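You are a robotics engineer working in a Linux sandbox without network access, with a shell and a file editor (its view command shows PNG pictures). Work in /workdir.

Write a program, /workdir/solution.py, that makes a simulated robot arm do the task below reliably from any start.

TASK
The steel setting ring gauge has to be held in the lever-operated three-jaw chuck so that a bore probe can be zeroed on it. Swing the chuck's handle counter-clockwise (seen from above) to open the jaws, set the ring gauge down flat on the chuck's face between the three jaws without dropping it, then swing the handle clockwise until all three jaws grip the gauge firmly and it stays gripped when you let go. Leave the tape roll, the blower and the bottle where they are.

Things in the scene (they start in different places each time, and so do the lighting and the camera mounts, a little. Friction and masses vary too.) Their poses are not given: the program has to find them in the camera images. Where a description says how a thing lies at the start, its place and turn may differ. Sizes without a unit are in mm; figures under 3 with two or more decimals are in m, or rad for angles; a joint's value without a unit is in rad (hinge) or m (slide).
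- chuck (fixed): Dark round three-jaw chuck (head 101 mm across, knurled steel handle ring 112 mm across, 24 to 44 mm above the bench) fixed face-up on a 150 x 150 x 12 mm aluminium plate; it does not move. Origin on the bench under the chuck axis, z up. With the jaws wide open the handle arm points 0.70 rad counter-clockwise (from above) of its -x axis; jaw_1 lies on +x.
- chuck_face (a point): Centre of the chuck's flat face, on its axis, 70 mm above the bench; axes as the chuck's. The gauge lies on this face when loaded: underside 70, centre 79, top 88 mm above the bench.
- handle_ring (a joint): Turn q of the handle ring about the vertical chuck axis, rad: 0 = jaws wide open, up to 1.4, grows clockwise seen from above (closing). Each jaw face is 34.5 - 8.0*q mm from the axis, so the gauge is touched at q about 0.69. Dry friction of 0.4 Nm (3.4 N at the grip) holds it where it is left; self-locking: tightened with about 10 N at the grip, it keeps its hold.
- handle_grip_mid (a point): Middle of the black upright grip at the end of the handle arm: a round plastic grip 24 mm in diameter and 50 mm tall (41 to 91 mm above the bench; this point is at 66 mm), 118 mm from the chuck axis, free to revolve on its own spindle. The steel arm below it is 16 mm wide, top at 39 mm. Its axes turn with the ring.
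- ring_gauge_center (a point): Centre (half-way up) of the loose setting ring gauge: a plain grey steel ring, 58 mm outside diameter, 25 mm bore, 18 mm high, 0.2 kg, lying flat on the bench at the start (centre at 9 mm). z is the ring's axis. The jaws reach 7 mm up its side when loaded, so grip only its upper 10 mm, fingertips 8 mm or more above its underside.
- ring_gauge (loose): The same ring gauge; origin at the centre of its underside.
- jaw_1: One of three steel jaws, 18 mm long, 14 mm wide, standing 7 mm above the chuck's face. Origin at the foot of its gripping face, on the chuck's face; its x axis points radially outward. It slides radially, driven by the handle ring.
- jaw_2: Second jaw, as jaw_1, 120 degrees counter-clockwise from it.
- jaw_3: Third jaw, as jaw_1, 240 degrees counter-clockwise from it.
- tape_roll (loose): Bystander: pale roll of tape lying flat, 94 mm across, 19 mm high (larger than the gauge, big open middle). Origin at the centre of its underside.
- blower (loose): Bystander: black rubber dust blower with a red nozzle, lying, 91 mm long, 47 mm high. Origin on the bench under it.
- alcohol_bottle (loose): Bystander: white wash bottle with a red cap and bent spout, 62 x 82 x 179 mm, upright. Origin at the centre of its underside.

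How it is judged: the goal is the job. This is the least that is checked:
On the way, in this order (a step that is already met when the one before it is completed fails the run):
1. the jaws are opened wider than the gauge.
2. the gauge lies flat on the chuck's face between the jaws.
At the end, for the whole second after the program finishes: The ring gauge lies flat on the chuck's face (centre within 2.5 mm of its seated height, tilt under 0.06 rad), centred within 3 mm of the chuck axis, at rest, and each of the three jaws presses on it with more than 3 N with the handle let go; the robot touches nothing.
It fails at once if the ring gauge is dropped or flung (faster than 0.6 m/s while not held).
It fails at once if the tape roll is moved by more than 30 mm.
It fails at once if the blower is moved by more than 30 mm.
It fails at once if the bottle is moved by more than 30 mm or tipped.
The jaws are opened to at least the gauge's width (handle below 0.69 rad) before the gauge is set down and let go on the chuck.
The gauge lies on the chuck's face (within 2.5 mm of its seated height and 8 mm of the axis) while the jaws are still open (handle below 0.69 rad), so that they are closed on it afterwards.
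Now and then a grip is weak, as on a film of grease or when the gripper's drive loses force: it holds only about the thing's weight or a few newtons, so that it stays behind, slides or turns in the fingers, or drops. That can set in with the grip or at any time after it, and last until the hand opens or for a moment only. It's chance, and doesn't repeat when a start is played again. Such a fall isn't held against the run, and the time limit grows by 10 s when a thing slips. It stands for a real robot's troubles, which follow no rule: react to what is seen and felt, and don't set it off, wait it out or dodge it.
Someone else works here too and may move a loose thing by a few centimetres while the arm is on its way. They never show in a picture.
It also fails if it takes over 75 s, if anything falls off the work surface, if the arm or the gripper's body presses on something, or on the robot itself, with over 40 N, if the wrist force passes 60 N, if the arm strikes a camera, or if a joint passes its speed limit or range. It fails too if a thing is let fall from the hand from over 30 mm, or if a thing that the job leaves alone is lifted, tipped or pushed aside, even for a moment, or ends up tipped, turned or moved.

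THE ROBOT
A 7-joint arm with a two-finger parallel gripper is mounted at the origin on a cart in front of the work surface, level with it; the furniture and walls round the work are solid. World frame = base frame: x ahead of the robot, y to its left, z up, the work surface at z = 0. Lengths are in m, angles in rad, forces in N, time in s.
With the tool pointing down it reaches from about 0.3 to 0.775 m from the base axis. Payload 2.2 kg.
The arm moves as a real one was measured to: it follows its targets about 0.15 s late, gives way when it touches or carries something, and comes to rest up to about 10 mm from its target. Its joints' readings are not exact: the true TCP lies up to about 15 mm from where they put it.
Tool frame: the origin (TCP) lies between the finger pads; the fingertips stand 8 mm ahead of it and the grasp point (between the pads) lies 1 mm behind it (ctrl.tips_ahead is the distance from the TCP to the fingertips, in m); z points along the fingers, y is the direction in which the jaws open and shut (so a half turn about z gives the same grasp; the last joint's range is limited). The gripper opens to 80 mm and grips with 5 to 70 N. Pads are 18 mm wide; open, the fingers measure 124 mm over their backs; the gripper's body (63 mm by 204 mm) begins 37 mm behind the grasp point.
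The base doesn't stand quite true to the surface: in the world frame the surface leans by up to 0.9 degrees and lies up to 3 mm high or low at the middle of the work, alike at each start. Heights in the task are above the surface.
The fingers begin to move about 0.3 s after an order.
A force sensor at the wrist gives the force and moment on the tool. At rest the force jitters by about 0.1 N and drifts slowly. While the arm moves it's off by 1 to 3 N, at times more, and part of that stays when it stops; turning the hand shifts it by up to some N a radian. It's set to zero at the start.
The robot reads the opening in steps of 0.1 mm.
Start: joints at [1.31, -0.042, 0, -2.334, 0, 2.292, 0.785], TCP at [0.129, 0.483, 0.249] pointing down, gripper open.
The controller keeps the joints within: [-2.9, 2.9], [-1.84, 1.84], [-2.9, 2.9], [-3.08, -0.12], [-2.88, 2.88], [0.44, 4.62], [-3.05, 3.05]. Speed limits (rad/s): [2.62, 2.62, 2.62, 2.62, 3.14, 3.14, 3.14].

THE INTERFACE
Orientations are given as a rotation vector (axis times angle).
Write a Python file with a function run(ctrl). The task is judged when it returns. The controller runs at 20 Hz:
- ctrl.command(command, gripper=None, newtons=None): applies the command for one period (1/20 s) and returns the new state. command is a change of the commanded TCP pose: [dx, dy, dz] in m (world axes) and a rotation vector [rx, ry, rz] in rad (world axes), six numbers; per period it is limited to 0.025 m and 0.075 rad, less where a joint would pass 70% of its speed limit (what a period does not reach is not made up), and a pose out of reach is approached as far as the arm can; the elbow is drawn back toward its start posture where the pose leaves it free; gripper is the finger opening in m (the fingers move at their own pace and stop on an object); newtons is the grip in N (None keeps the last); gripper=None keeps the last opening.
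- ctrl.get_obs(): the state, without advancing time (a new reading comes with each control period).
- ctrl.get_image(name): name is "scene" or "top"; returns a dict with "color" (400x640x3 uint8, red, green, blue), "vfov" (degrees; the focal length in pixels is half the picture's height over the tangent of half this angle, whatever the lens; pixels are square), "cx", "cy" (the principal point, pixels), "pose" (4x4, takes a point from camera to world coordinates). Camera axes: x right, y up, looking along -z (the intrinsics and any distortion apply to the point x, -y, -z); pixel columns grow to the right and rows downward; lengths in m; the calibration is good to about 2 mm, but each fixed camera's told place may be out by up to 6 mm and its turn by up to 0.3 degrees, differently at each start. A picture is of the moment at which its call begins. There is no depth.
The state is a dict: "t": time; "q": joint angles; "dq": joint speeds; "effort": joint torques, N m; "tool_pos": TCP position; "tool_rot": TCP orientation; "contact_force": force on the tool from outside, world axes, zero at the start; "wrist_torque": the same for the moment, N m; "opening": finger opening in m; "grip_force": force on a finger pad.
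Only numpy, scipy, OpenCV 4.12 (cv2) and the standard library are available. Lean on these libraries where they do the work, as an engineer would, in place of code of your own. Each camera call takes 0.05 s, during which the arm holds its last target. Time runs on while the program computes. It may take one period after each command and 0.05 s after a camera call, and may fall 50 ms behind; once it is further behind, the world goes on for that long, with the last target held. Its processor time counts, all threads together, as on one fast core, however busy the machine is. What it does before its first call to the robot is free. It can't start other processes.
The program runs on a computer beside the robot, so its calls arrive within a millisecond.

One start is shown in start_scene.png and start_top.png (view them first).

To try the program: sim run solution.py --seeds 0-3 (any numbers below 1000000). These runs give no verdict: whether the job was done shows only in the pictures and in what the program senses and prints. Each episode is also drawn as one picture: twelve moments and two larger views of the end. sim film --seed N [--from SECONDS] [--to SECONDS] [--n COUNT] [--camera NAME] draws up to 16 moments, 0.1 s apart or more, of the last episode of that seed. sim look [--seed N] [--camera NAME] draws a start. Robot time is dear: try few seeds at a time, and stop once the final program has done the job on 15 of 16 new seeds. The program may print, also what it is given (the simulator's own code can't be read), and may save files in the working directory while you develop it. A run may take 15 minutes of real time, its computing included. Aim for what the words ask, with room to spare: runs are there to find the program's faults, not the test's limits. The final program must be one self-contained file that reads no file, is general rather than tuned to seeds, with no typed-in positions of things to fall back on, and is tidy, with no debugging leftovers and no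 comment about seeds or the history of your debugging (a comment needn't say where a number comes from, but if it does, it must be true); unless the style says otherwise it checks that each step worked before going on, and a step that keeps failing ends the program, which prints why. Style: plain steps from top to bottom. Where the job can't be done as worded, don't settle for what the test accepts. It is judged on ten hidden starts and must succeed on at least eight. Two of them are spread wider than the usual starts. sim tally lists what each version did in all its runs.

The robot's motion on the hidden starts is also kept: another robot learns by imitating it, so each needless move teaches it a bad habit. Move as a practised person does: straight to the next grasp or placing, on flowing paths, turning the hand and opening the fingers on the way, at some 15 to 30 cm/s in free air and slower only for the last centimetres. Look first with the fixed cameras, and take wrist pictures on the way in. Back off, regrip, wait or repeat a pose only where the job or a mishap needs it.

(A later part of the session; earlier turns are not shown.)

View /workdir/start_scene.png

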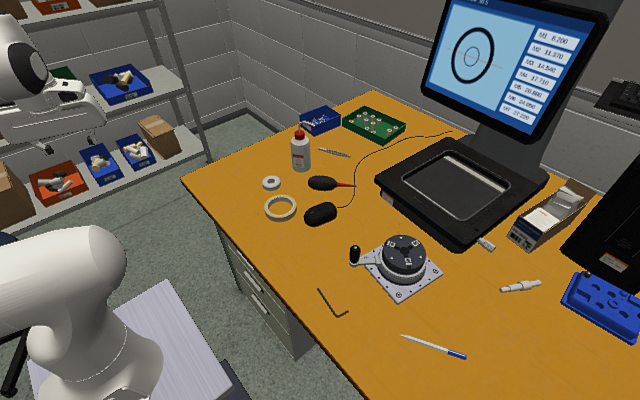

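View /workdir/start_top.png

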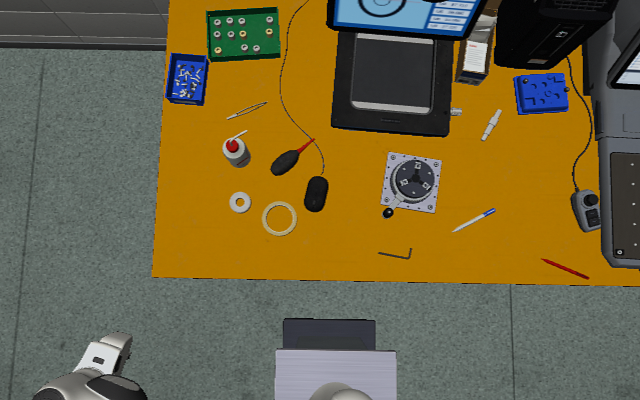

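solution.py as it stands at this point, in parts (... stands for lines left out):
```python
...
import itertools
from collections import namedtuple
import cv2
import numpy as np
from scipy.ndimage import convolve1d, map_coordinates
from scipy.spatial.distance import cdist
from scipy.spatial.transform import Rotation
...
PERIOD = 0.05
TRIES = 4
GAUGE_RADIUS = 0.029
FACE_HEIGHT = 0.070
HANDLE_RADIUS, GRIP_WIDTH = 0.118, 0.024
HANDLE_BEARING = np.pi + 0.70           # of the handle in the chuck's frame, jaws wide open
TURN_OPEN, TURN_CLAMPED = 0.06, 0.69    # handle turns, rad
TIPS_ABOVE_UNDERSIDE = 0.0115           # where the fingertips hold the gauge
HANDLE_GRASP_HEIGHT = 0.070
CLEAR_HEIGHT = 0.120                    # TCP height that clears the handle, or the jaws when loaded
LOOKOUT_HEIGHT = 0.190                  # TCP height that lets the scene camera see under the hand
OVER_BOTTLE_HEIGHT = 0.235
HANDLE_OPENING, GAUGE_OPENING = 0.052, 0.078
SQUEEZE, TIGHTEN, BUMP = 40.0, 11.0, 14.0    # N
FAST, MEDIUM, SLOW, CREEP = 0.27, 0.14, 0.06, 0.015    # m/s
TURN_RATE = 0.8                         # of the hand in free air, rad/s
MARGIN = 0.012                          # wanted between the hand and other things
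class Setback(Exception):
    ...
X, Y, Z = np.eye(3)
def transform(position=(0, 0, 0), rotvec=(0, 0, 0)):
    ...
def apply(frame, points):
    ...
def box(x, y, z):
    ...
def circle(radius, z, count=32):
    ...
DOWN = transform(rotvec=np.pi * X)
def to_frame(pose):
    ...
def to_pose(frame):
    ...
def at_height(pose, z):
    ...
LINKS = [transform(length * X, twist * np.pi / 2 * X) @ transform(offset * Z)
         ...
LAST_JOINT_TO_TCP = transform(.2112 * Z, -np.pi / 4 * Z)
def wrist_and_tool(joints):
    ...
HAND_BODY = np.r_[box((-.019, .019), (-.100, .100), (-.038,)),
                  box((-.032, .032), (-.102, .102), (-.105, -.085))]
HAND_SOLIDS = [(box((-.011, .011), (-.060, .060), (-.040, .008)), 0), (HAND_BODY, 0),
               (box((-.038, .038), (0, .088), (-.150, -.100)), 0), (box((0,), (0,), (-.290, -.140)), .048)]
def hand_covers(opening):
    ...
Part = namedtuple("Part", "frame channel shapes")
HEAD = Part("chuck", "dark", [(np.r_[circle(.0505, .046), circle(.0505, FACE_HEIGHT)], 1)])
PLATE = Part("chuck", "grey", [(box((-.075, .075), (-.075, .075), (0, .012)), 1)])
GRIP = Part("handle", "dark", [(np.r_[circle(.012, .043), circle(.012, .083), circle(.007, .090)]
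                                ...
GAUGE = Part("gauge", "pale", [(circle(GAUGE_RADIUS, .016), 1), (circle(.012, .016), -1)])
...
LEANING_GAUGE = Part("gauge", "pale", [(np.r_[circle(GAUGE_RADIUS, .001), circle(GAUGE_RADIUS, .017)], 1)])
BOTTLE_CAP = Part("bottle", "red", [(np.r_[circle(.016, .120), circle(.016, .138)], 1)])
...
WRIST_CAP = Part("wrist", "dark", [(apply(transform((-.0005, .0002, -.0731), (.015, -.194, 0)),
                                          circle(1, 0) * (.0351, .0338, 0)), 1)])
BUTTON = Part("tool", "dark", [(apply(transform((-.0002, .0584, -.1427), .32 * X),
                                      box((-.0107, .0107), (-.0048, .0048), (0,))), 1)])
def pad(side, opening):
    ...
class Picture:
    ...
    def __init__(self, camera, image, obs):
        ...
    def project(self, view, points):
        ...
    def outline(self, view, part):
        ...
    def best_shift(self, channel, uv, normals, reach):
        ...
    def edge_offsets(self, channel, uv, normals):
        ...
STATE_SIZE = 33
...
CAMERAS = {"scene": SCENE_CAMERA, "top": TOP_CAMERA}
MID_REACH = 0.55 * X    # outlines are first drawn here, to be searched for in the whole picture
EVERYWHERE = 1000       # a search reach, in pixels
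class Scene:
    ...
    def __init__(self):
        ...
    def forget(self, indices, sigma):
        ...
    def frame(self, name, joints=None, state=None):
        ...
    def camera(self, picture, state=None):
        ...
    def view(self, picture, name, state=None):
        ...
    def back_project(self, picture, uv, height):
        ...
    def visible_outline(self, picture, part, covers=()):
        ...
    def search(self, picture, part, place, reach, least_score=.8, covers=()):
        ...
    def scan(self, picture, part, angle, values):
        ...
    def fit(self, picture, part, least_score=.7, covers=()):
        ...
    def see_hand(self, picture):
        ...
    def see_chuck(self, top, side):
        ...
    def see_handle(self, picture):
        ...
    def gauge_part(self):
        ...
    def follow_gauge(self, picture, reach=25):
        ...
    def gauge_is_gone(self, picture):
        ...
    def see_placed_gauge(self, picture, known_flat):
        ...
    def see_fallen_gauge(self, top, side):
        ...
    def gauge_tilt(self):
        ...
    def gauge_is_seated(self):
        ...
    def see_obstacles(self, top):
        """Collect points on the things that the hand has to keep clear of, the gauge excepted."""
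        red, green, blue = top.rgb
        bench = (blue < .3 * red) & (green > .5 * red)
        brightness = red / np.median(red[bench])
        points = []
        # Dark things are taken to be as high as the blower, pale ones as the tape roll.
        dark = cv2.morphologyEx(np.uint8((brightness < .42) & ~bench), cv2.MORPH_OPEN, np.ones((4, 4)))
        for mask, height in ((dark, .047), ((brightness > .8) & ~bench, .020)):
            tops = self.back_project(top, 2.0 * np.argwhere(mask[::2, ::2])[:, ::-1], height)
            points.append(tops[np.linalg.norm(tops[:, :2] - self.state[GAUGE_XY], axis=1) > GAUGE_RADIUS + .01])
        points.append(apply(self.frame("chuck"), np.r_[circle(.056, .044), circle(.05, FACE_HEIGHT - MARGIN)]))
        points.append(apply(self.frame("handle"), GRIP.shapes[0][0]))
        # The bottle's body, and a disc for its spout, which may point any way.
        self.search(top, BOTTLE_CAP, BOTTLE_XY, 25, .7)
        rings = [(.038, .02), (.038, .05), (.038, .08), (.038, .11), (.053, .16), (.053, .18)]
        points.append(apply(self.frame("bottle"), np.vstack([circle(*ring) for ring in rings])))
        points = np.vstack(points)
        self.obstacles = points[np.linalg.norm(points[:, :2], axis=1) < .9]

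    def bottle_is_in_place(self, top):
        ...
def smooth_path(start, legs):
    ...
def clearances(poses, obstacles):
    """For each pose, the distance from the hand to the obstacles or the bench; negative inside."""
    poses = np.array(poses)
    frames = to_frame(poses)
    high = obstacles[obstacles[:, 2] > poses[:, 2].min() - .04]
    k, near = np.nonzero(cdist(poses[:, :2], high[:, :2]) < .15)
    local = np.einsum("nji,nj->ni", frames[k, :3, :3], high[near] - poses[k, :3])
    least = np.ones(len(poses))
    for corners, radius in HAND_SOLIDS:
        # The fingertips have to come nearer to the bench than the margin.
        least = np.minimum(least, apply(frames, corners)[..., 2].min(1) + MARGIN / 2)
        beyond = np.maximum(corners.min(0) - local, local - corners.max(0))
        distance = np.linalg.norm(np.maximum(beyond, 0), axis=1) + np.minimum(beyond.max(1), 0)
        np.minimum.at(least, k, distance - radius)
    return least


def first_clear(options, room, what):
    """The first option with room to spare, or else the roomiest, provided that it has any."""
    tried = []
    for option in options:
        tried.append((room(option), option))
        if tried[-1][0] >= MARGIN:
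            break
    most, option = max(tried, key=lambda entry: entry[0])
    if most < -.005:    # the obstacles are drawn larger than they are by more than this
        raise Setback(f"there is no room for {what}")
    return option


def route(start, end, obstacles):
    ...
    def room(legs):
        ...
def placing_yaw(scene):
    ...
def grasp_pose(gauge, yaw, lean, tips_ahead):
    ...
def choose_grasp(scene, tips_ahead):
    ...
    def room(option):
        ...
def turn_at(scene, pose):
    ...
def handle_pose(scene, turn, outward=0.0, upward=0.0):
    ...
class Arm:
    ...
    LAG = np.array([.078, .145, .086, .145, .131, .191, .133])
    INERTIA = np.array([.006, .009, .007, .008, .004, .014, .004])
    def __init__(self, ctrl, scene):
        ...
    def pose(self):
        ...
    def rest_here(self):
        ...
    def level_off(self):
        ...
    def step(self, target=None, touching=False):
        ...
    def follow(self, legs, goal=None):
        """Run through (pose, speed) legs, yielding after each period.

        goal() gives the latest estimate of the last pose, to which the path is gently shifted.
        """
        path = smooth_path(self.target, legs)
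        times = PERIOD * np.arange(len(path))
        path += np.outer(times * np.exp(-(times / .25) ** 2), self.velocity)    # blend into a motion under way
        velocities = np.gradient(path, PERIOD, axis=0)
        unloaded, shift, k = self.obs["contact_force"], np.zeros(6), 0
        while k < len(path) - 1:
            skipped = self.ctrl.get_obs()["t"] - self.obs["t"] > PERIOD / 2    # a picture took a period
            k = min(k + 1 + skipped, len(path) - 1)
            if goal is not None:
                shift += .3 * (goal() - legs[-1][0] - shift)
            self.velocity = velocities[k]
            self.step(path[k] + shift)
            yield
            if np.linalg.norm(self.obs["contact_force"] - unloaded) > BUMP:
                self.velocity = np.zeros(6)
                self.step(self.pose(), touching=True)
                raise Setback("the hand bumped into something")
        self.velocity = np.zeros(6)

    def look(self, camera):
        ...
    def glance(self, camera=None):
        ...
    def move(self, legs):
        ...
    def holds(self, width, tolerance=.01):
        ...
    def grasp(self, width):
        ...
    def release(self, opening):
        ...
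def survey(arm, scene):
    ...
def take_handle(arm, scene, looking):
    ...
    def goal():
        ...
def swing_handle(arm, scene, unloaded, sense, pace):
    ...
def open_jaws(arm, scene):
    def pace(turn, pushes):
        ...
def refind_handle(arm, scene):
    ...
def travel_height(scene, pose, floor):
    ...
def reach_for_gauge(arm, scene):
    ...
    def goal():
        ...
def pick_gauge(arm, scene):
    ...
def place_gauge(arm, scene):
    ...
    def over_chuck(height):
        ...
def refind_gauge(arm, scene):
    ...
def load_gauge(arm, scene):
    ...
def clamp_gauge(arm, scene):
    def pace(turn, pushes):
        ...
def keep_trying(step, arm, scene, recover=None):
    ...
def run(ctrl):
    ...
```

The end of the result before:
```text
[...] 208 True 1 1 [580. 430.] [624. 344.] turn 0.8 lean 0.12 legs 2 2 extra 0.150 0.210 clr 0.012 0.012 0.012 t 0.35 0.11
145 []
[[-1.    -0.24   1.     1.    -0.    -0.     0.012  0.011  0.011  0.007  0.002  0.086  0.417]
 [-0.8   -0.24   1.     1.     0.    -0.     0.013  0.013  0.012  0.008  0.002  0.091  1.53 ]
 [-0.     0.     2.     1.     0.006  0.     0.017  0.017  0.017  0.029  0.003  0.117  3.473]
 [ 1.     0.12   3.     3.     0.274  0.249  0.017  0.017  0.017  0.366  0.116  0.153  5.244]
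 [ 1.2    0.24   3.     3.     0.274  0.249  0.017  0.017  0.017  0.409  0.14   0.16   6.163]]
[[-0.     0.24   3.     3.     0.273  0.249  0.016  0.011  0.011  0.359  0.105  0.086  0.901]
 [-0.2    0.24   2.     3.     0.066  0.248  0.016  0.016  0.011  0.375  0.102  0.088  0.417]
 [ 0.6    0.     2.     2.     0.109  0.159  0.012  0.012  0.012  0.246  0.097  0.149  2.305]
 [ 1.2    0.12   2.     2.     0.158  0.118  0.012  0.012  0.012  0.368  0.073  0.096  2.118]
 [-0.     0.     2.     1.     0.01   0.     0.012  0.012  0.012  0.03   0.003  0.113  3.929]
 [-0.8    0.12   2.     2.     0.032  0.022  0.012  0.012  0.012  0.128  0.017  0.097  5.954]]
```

```bash
cd /workdir; python3 - <<'E'
s=open('solution.py').read()
def rep(a,b):
    global s
    assert a in s,a
    s=s.replace(a,b)
rep("""    k, near = np.nonzero(cdist(poses[:, :2], high[:, :2]) < .15)
""","""    k, near = np.nonzero((cdist(poses[:, :2], high[:, :2]) < .135) & (high[:, 2] > poses[:, 2:3] - .04))
""")
rep("""        points.append(apply(self.frame("chuck"), np.r_[circle(.056, .044), circle(.05, FACE_HEIGHT - MARGIN)]))
        points.append(apply(self.frame("handle"), GRIP.shapes[0][0]))
""","""        # The heights of the chuck and its grip are known well, so the hand may pass closer over them.
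        points.append(apply(self.frame("chuck"), np.r_[circle(.056, .044), circle(.05, FACE_HEIGHT)]) - MARGIN * Z)
        points.append(apply(self.frame("handle"), GRIP.shapes[0][0]) - MARGIN * Z)
""")
rep("""        path += np.outer(times * np.exp(-(times / .25) ** 2), self.velocity)    # blend into a motion under way
""","""        if self.ctrl.get_obs()["t"] - self.obs["t"] < .2:    # blend into a motion that is still under way
            path += np.outer(times * np.exp(-(times / .25) ** 2), self.velocity)
""")
rep("    if most < -.005:    # the obstacles are drawn larger than they are by more than this","    if most < -.005:    # a slight overlap is let pass, as the bottle is drawn larger than it is")
open('solution.py','w').write(s)
E
OMP_NUM_THREADS=1 python3 off4.py | cut -c1-150 | head -35; sim run solution.py --seeds 208,203,9,207 | grep -v -e printed:; sim tally solution.py | tail -1
```

```text
0 True 1 1 [570. 241.] [672. 289.] turn -0.4 lean -0.12 legs 1 1 extra 0.000 0.000 clr 0.013 0.013 0.013 t 0.02 0.00
1 True 1 1 [463. 339.] [674. 287.] turn -0.0 lean 0.00 legs 1 1 extra 0.000 0.000 clr 0.017 0.017 0.017 t 0.00 0.00
2 True 1 1 [505. 436.] [687. 304.] turn -0.0 lean 0.00 legs 1 1 extra 0.000 0.000 clr 0.017 0.017 0.017 t 0.00 0.00
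3 True 1 1 [483. 255.] [673. 294.] turn -0.0 lean 0.00 legs 1 1 extra 0.000 0.000 clr 0.017 0.017 0.017 t 0.00 0.00
4 True 1 1 [481. 313.] [662. 291.] turn -0.0 lean 0.00 legs 1 1 extra 0.000 0.000 clr 0.017 0.017 0.017 t 0.00 0.00
5 True 1 1 [420. 282.] [694. 283.] turn -0.0 lean 0.00 legs 1 1 extra 0.000 0.000 clr 0.017 0.017 0.017 t 0.00 0.00
6 True 1 1 [446. 385.] [635. 341.] turn -0.0 lean 0.00 legs 1 1 extra 0.000 0.000 clr 0.017 0.017 0.017 t 0.00 0.00
7 True 1 1 [494. 372.] [657. 360.] turn -0.0 lean 0.00 legs 1 1 extra -0.000 0.000 clr 0.017 0.017 0.017 t 0.00 0.00
8 True 1 1 [463. 160.] [662. 333.] turn -0.0 lean 0.00 legs 1 1 extra 0.000 0.000 clr 0.017 0.017 0.017 t 0.00 0.00
9 True 1 1 [541. 396.] [617. 307.] turn 0.6 lean 0.00 legs 2 2 extra 0.157 0.212 clr 0.014 0.014 0.014 t 0.13 0.06
10 True 1 1 [412. 227.] [627. 365.] turn -0.0 lean 0.00 legs 1 1 extra 0.000 0.000 clr 0.017 0.017 0.017 t 0.00 0.00
11 True 1 1 [465. 246.] [630. 358.] turn -0.0 lean 0.00 legs 1 1 extra 0.000 0.000 clr 0.017 0.017 0.017 t 0.00 0.00
12 True 1 1 [618. 339.] [699. 305.] turn -1.0 lean -0.24 legs 1 2 extra 0.000 0.005 clr 0.016 0.016 0.016 t 0.05 0.01
13 True 1 1 [563. 310.] [689. 312.] turn -0.4 lean 0.00 legs 1 1 extra 0.000 0.000 clr 0.017 0.017 0.017 t 0.01 0.00
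14 True 1 1 [461. 458.] [707. 335.] turn -0.0 lean 0.00 legs 1 1 extra 0.000 0.000 clr 0.017 0.017 0.017 t 0.00 0.00
15 True 1 1 [484. 139.] [689. 311.] turn 0.6 lean 0.00 legs 1 1 extra 0.000 0.000 clr 0.013 0.013 0.013 t 0.01 0.00
16 True 1 1 [587. 348.] [698. 345.] turn -0.4 lean -0.12 legs 1 1 extra 0.000 0.000 clr 0.017 0.015 0.014 t 0.02 0.00
17 True 1 1 [427. 303.] [608. 298.] turn -0.0 lean 0.00 legs 1 1 extra 0.000 0.000 clr 0.017 0.017 0.017 t 0.00 0.00
18 True 1 1 [435. 386.] [656. 361.] turn -0.0 lean 0.00 legs 1 1 extra 0.000 -0.000 clr 0.017 0.017 0.017 t 0.00 0.00
19 True 1 1 [566. 413.] [669. 352.] turn -0.8 lean 0.00 legs 2 2 extra 0.003 0.003 clr 0.013 0.013 0.013 t 0.02 0.00
20 True 1 1 [404. 352.] [676. 274.] turn -0.0 lean 0.00 legs 1 1 extra 0.000 -0.000 clr 0.017 0.017 0.017 t 0.00 0.00
21 True 1 1 [567. 174.] [652. 293.] turn -0.0 lean 0.00 legs 1 1 extra -0.000 0.000 clr 0.017 0.017 0.017 t 0.00 0.00
22 True 1 1 [581. 391.] [677. 341.] turn 1.0 lean 0.12 legs 2 2 extra 0.108 0.109 clr 0.017 0.016 0.015 t 0.12 0.04
23 True 1 1 [573. 318.] [690. 354.] turn -0.0 lean 0.00 legs 1 1 extra 0.000 0.000 clr 0.014 0.014 0.014 t 0.00 0.00
202 True 1 1 [544. 345.] [635. 300.] turn 1.2 lean 0.12 legs 2 2 extra 0.096 0.103 clr 0.017 0.017 0.017 t 0.13 0.04
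203 True 1 1 [531. 445.] [637. 357.] turn 1.0 lean 0.00 legs 2 2 extra 0.100 0.153 clr 0.017 0.017 0.017 t 0.10 0.05
207 True 1 1 [642. 290.] [523. 359.] turn 0.8 lean 0.00 legs 1 1 extra 0.000 0.000 clr 0.017 0.017 0.017 t 0.01 0.00
208 True 1 1 [580. 430.] [624. 344.] turn 0.8 lean 0.12 legs 2 2 extra 0.150 0.210 clr 0.012 0.012 0.012 t 0.15 0.07
145 []
[[-1.    -0.24   1.     1.    -0.    -0.     0.012  0.011  0.011  0.003  0.001  0.086  0.417]
 [-0.8   -0.24   1.     1.     0.    -0.     0.013  0.013  0.012  0.003  0.001  0.091  1.53 ]
 [-0.     0.     1.     1.     0.     0.     0.017  0.017  0.017  0.009  0.002  0.117  3.473]
 [ 1.     0.12   3.     3.     0.274  0.249  0.017  0.017  0.017  0.141  0.066  0.153  5.244]
 [ 1.2    0.24   3.     3.     0.274  0.249  0.017  0.017  0.017  0.185  0.074  0.16   6.163]]
[[-0.     0.24   3.     3.     0.273  0.249  0.016  0.011  0.011  0.154  0.065  0.086  0.901]
seed 208: ran (23.8 s, 0.2 s of it while the program computed)
  peaks (forces smoothed over 0.04 s; joint_speed as a share of its limit): {'wrist_N': 13.14, 'joint_speed': 0.45}
    The gauge is clamped in the chuck.
seed 203: ran (24.74 s, 0.19 s of it while the program computed)
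  peaks (forces smoothed over 0.04 s; joint_speed as a share of its limit): {'wrist_N': 12.79, 'joint_speed': 0.4}; upsets: ['ring_gauge was moved 23 mm at 9.1 s']
    The gauge is clamped in the chuck.
seed 9: ran (27.09 s, 0.24 s of it while the program computed)
  peaks (forces smoothed over 0.04 s; joint_speed as a share of its limit): {'wrist_N': 13.1, 'joint_speed': 0.38}; upsets: ['ring_gauge was moved 22 mm at 8.8 s']
    12.0 s: the gauge slipped out of the fingers
    The gauge is clamped in the chuck.
seed 207: ran (22.26 s, 0.11 s of it while the program computed)
  peaks (forces smoothed over 0.04 s; joint_speed as a share of its limit): {'wrist_N': 12.23, 'joint_speed': 0.4}; upsets: ['ring_gauge was moved 16 mm at 7.8 s']
    The gauge is clamped in the chuck.
seed 9 drawn, picture: /workdir/pics/film_76_9.png
seed 203 drawn, picture: /workdir/pics/film_76_203.png
seed 207 drawn, picture: /workdir/pics/film_76_207.png
seed 208 drawn, picture: /workdir/pics/film_76_208.png
4 run
version 16, solution.py as it stands: 4 runs, on seeds 9,203,207-208; peak wrist force 13 N, highest fall 0 mm, largest shift of a thing to be left alone 0 mm
```

```bash
cd /workdir; sim run solution.py --seeds 300-307 | grep -v -e printed: -e drawn; sim tally solution.py | tail -1
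```

```text
seed 300: ran (26.65 s, 0.15 s of it while the program computed)
  peaks (forces smoothed over 0.04 s; joint_speed as a share of its limit): {'wrist_N': 12.11, 'joint_speed': 0.4}; upsets: ['ring_gauge was moved 15 mm at 8.7 s']
    12.1 s: the gauge slipped out of the fingers
    The gauge is clamped in the chuck.
seed 301: ran (21.73 s, 0.13 s of it while the program computed)
  peaks (forces smoothed over 0.04 s; joint_speed as a share of its limit): {'wrist_N': 12.3, 'joint_speed': 0.37}; upsets: ['ring_gauge was moved 23 mm at 1.4 s']
    The gauge is clamped in the chuck.
seed 302: ran (23.08 s, 0.13 s of it while the program computed)
  peaks (forces smoothed over 0.04 s; joint_speed as a share of its limit): {'wrist_N': 13.26, 'joint_speed': 0.38}; upsets: ['ring_gauge was moved 35 mm at 1.6 s']
    The gauge is clamped in the chuck.
seed 303: ran (21.96 s, 0.11 s of it while the program computed)
  peaks (forces smoothed over 0.04 s; joint_speed as a share of its limit): {'wrist_N': 13.5, 'joint_speed': 0.4}
    The gauge is clamped in the chuck.
seed 304: ran (22.15 s, 0.1 s of it while the program computed)
  peaks (forces smoothed over 0.04 s; joint_speed as a share of its limit): {'wrist_N': 13.45, 'joint_speed': 0.39}
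    The gauge is clamped in the chuck.
seed 305: ran (21.01 s, 0.11 s of it while the program computed)
  peaks (forces smoothed over 0.04 s; joint_speed as a share of its limit): {'wrist_N': 12.86, 'joint_speed': 0.4}; upsets: ['ring_gauge was moved 32 mm at 1.6 s']
    The gauge is clamped in the chuck.
seed 306: ran (23.17 s, 0.12 s of it while the program computed)
  peaks (forces smoothed over 0.04 s; joint_speed as a share of its limit): {'wrist_N': 12.84, 'joint_speed': 0.38}; upsets: ['ring_gauge was moved 31 mm at 8.5 s']
    The gauge is clamped in the chuck.
seed 307: ran (21.17 s, 0.12 s of it while the program computed)
  peaks (forces smoothed over 0.04 s; joint_speed as a share of its limit): {'wrist_N': 13.51, 'joint_speed': 0.37}
    The gauge is clamped in the chuck.
8 run
version 16, solution.py as it stands: 12 runs, on seeds 9,203,207-208,300-307; peak wrist force 14 N, highest fall 0 mm, largest shift of a thing to be left alone 0 mm
```

```bash
cd /workdir; sim run solution.py --seeds 308-315 | grep -v -e printed: -e drawn; sim tally solution.py | tail -1
python3 - <<'E'
import cv2,glob,numpy as np
T=[]
for s in range(300,316):
    im=cv2.imread(sorted(glob.glob(f'pics/film_*_{s}.png'))[-1]);T.append(np.hstack([im[835:955,310:460],im[880:1000,900:1050]]))
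cv2.imwrite('pics/a.png',cv2.resize(np.vstack([np.hstack(T[i*4:i*4+4]) for i in range(4)]),None,fx=1.65,fy=1.65,interpolation=cv2.INTER_CUBIC))
E
awk 'length>120' solution.py; grep -nE "open\(|pickle|seed|debug" solution.py
```

View /workdir/pics/a.png

```text
seed 308: ran (24.07 s, 0.12 s of it while the program computed)
  peaks (forces smoothed over 0.04 s; joint_speed as a share of its limit): {'wrist_N': 13.18, 'joint_speed': 0.36}; upsets: ['ring_gauge was moved 21 mm at 8.8 s']
    The gauge is clamped in the chuck.
seed 309: ran (21.72 s, 0.12 s of it while the program computed)
  peaks (forces smoothed over 0.04 s; joint_speed as a share of its limit): {'wrist_N': 13.91, 'joint_speed': 0.39}
    The gauge is clamped in the chuck.
seed 310: ran (21.92 s, 0.12 s of it while the program computed)
  peaks (forces smoothed over 0.04 s; joint_speed as a share of its limit): {'wrist_N': 13.11, 'joint_speed': 0.37}
    The gauge is clamped in the chuck.
seed 311: ran (22.02 s, 0.12 s of it while the program computed)
  peaks (forces smoothed over 0.04 s; joint_speed as a share of its limit): {'wrist_N': 13.19, 'joint_speed': 0.38}
    The gauge is clamped in the chuck.
seed 312: ran (24.16 s, 0.11 s of it while the program computed)
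  peaks (forces smoothed over 0.04 s; joint_speed as a share of its limit): {'wrist_N': 12.5, 'joint_speed': 0.39}; upsets: ['ring_gauge was moved 31 mm at 9.1 s']
    The gauge is clamped in the chuck.
seed 313: ran (21.96 s, 0.11 s of it while the program computed)
  peaks (forces smoothed over 0.04 s; joint_speed as a share of its limit): {'wrist_N': 13.67, 'joint_speed': 0.39}; upsets: ['ring_gauge was moved 16 mm at 1.4 s']
    The gauge is clamped in the chuck.
seed 314: ran (21.02 s, 0.12 s of it while the program computed)
  peaks (forces smoothed over 0.04 s; joint_speed as a share of its limit): {'wrist_N': 13.41, 'joint_speed': 0.39}; upsets: ['ring_gauge was moved 18 mm at 2.1 s']
    The gauge is clamped in the chuck.
seed 315: ran (23.02 s, 0.12 s of it while the program computed)
  peaks (forces smoothed over 0.04 s; joint_speed as a share of its limit): {'wrist_N': 13.19, 'joint_speed': 0.36}
    The gauge is clamped in the chuck.
8 run
version 16, solution.py as it stands: 20 runs, on seeds 9,203,207-208,300-315; peak wrist force 14 N, highest fall 0 mm, largest shift of a thing to be left alone 0 mm
```

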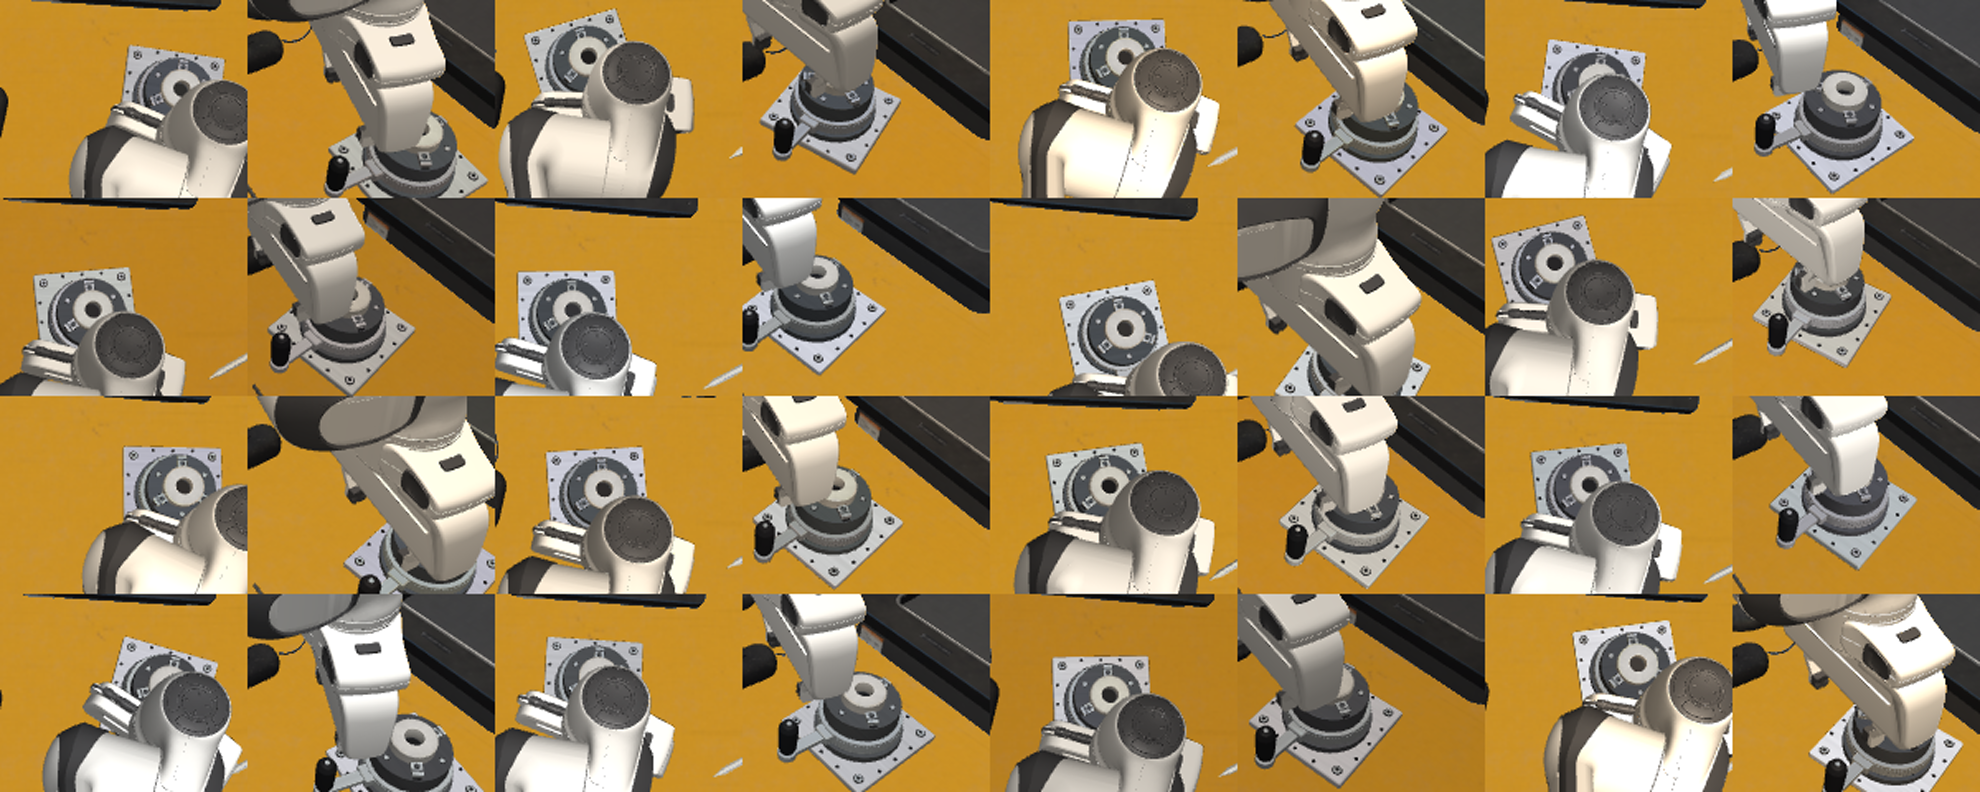

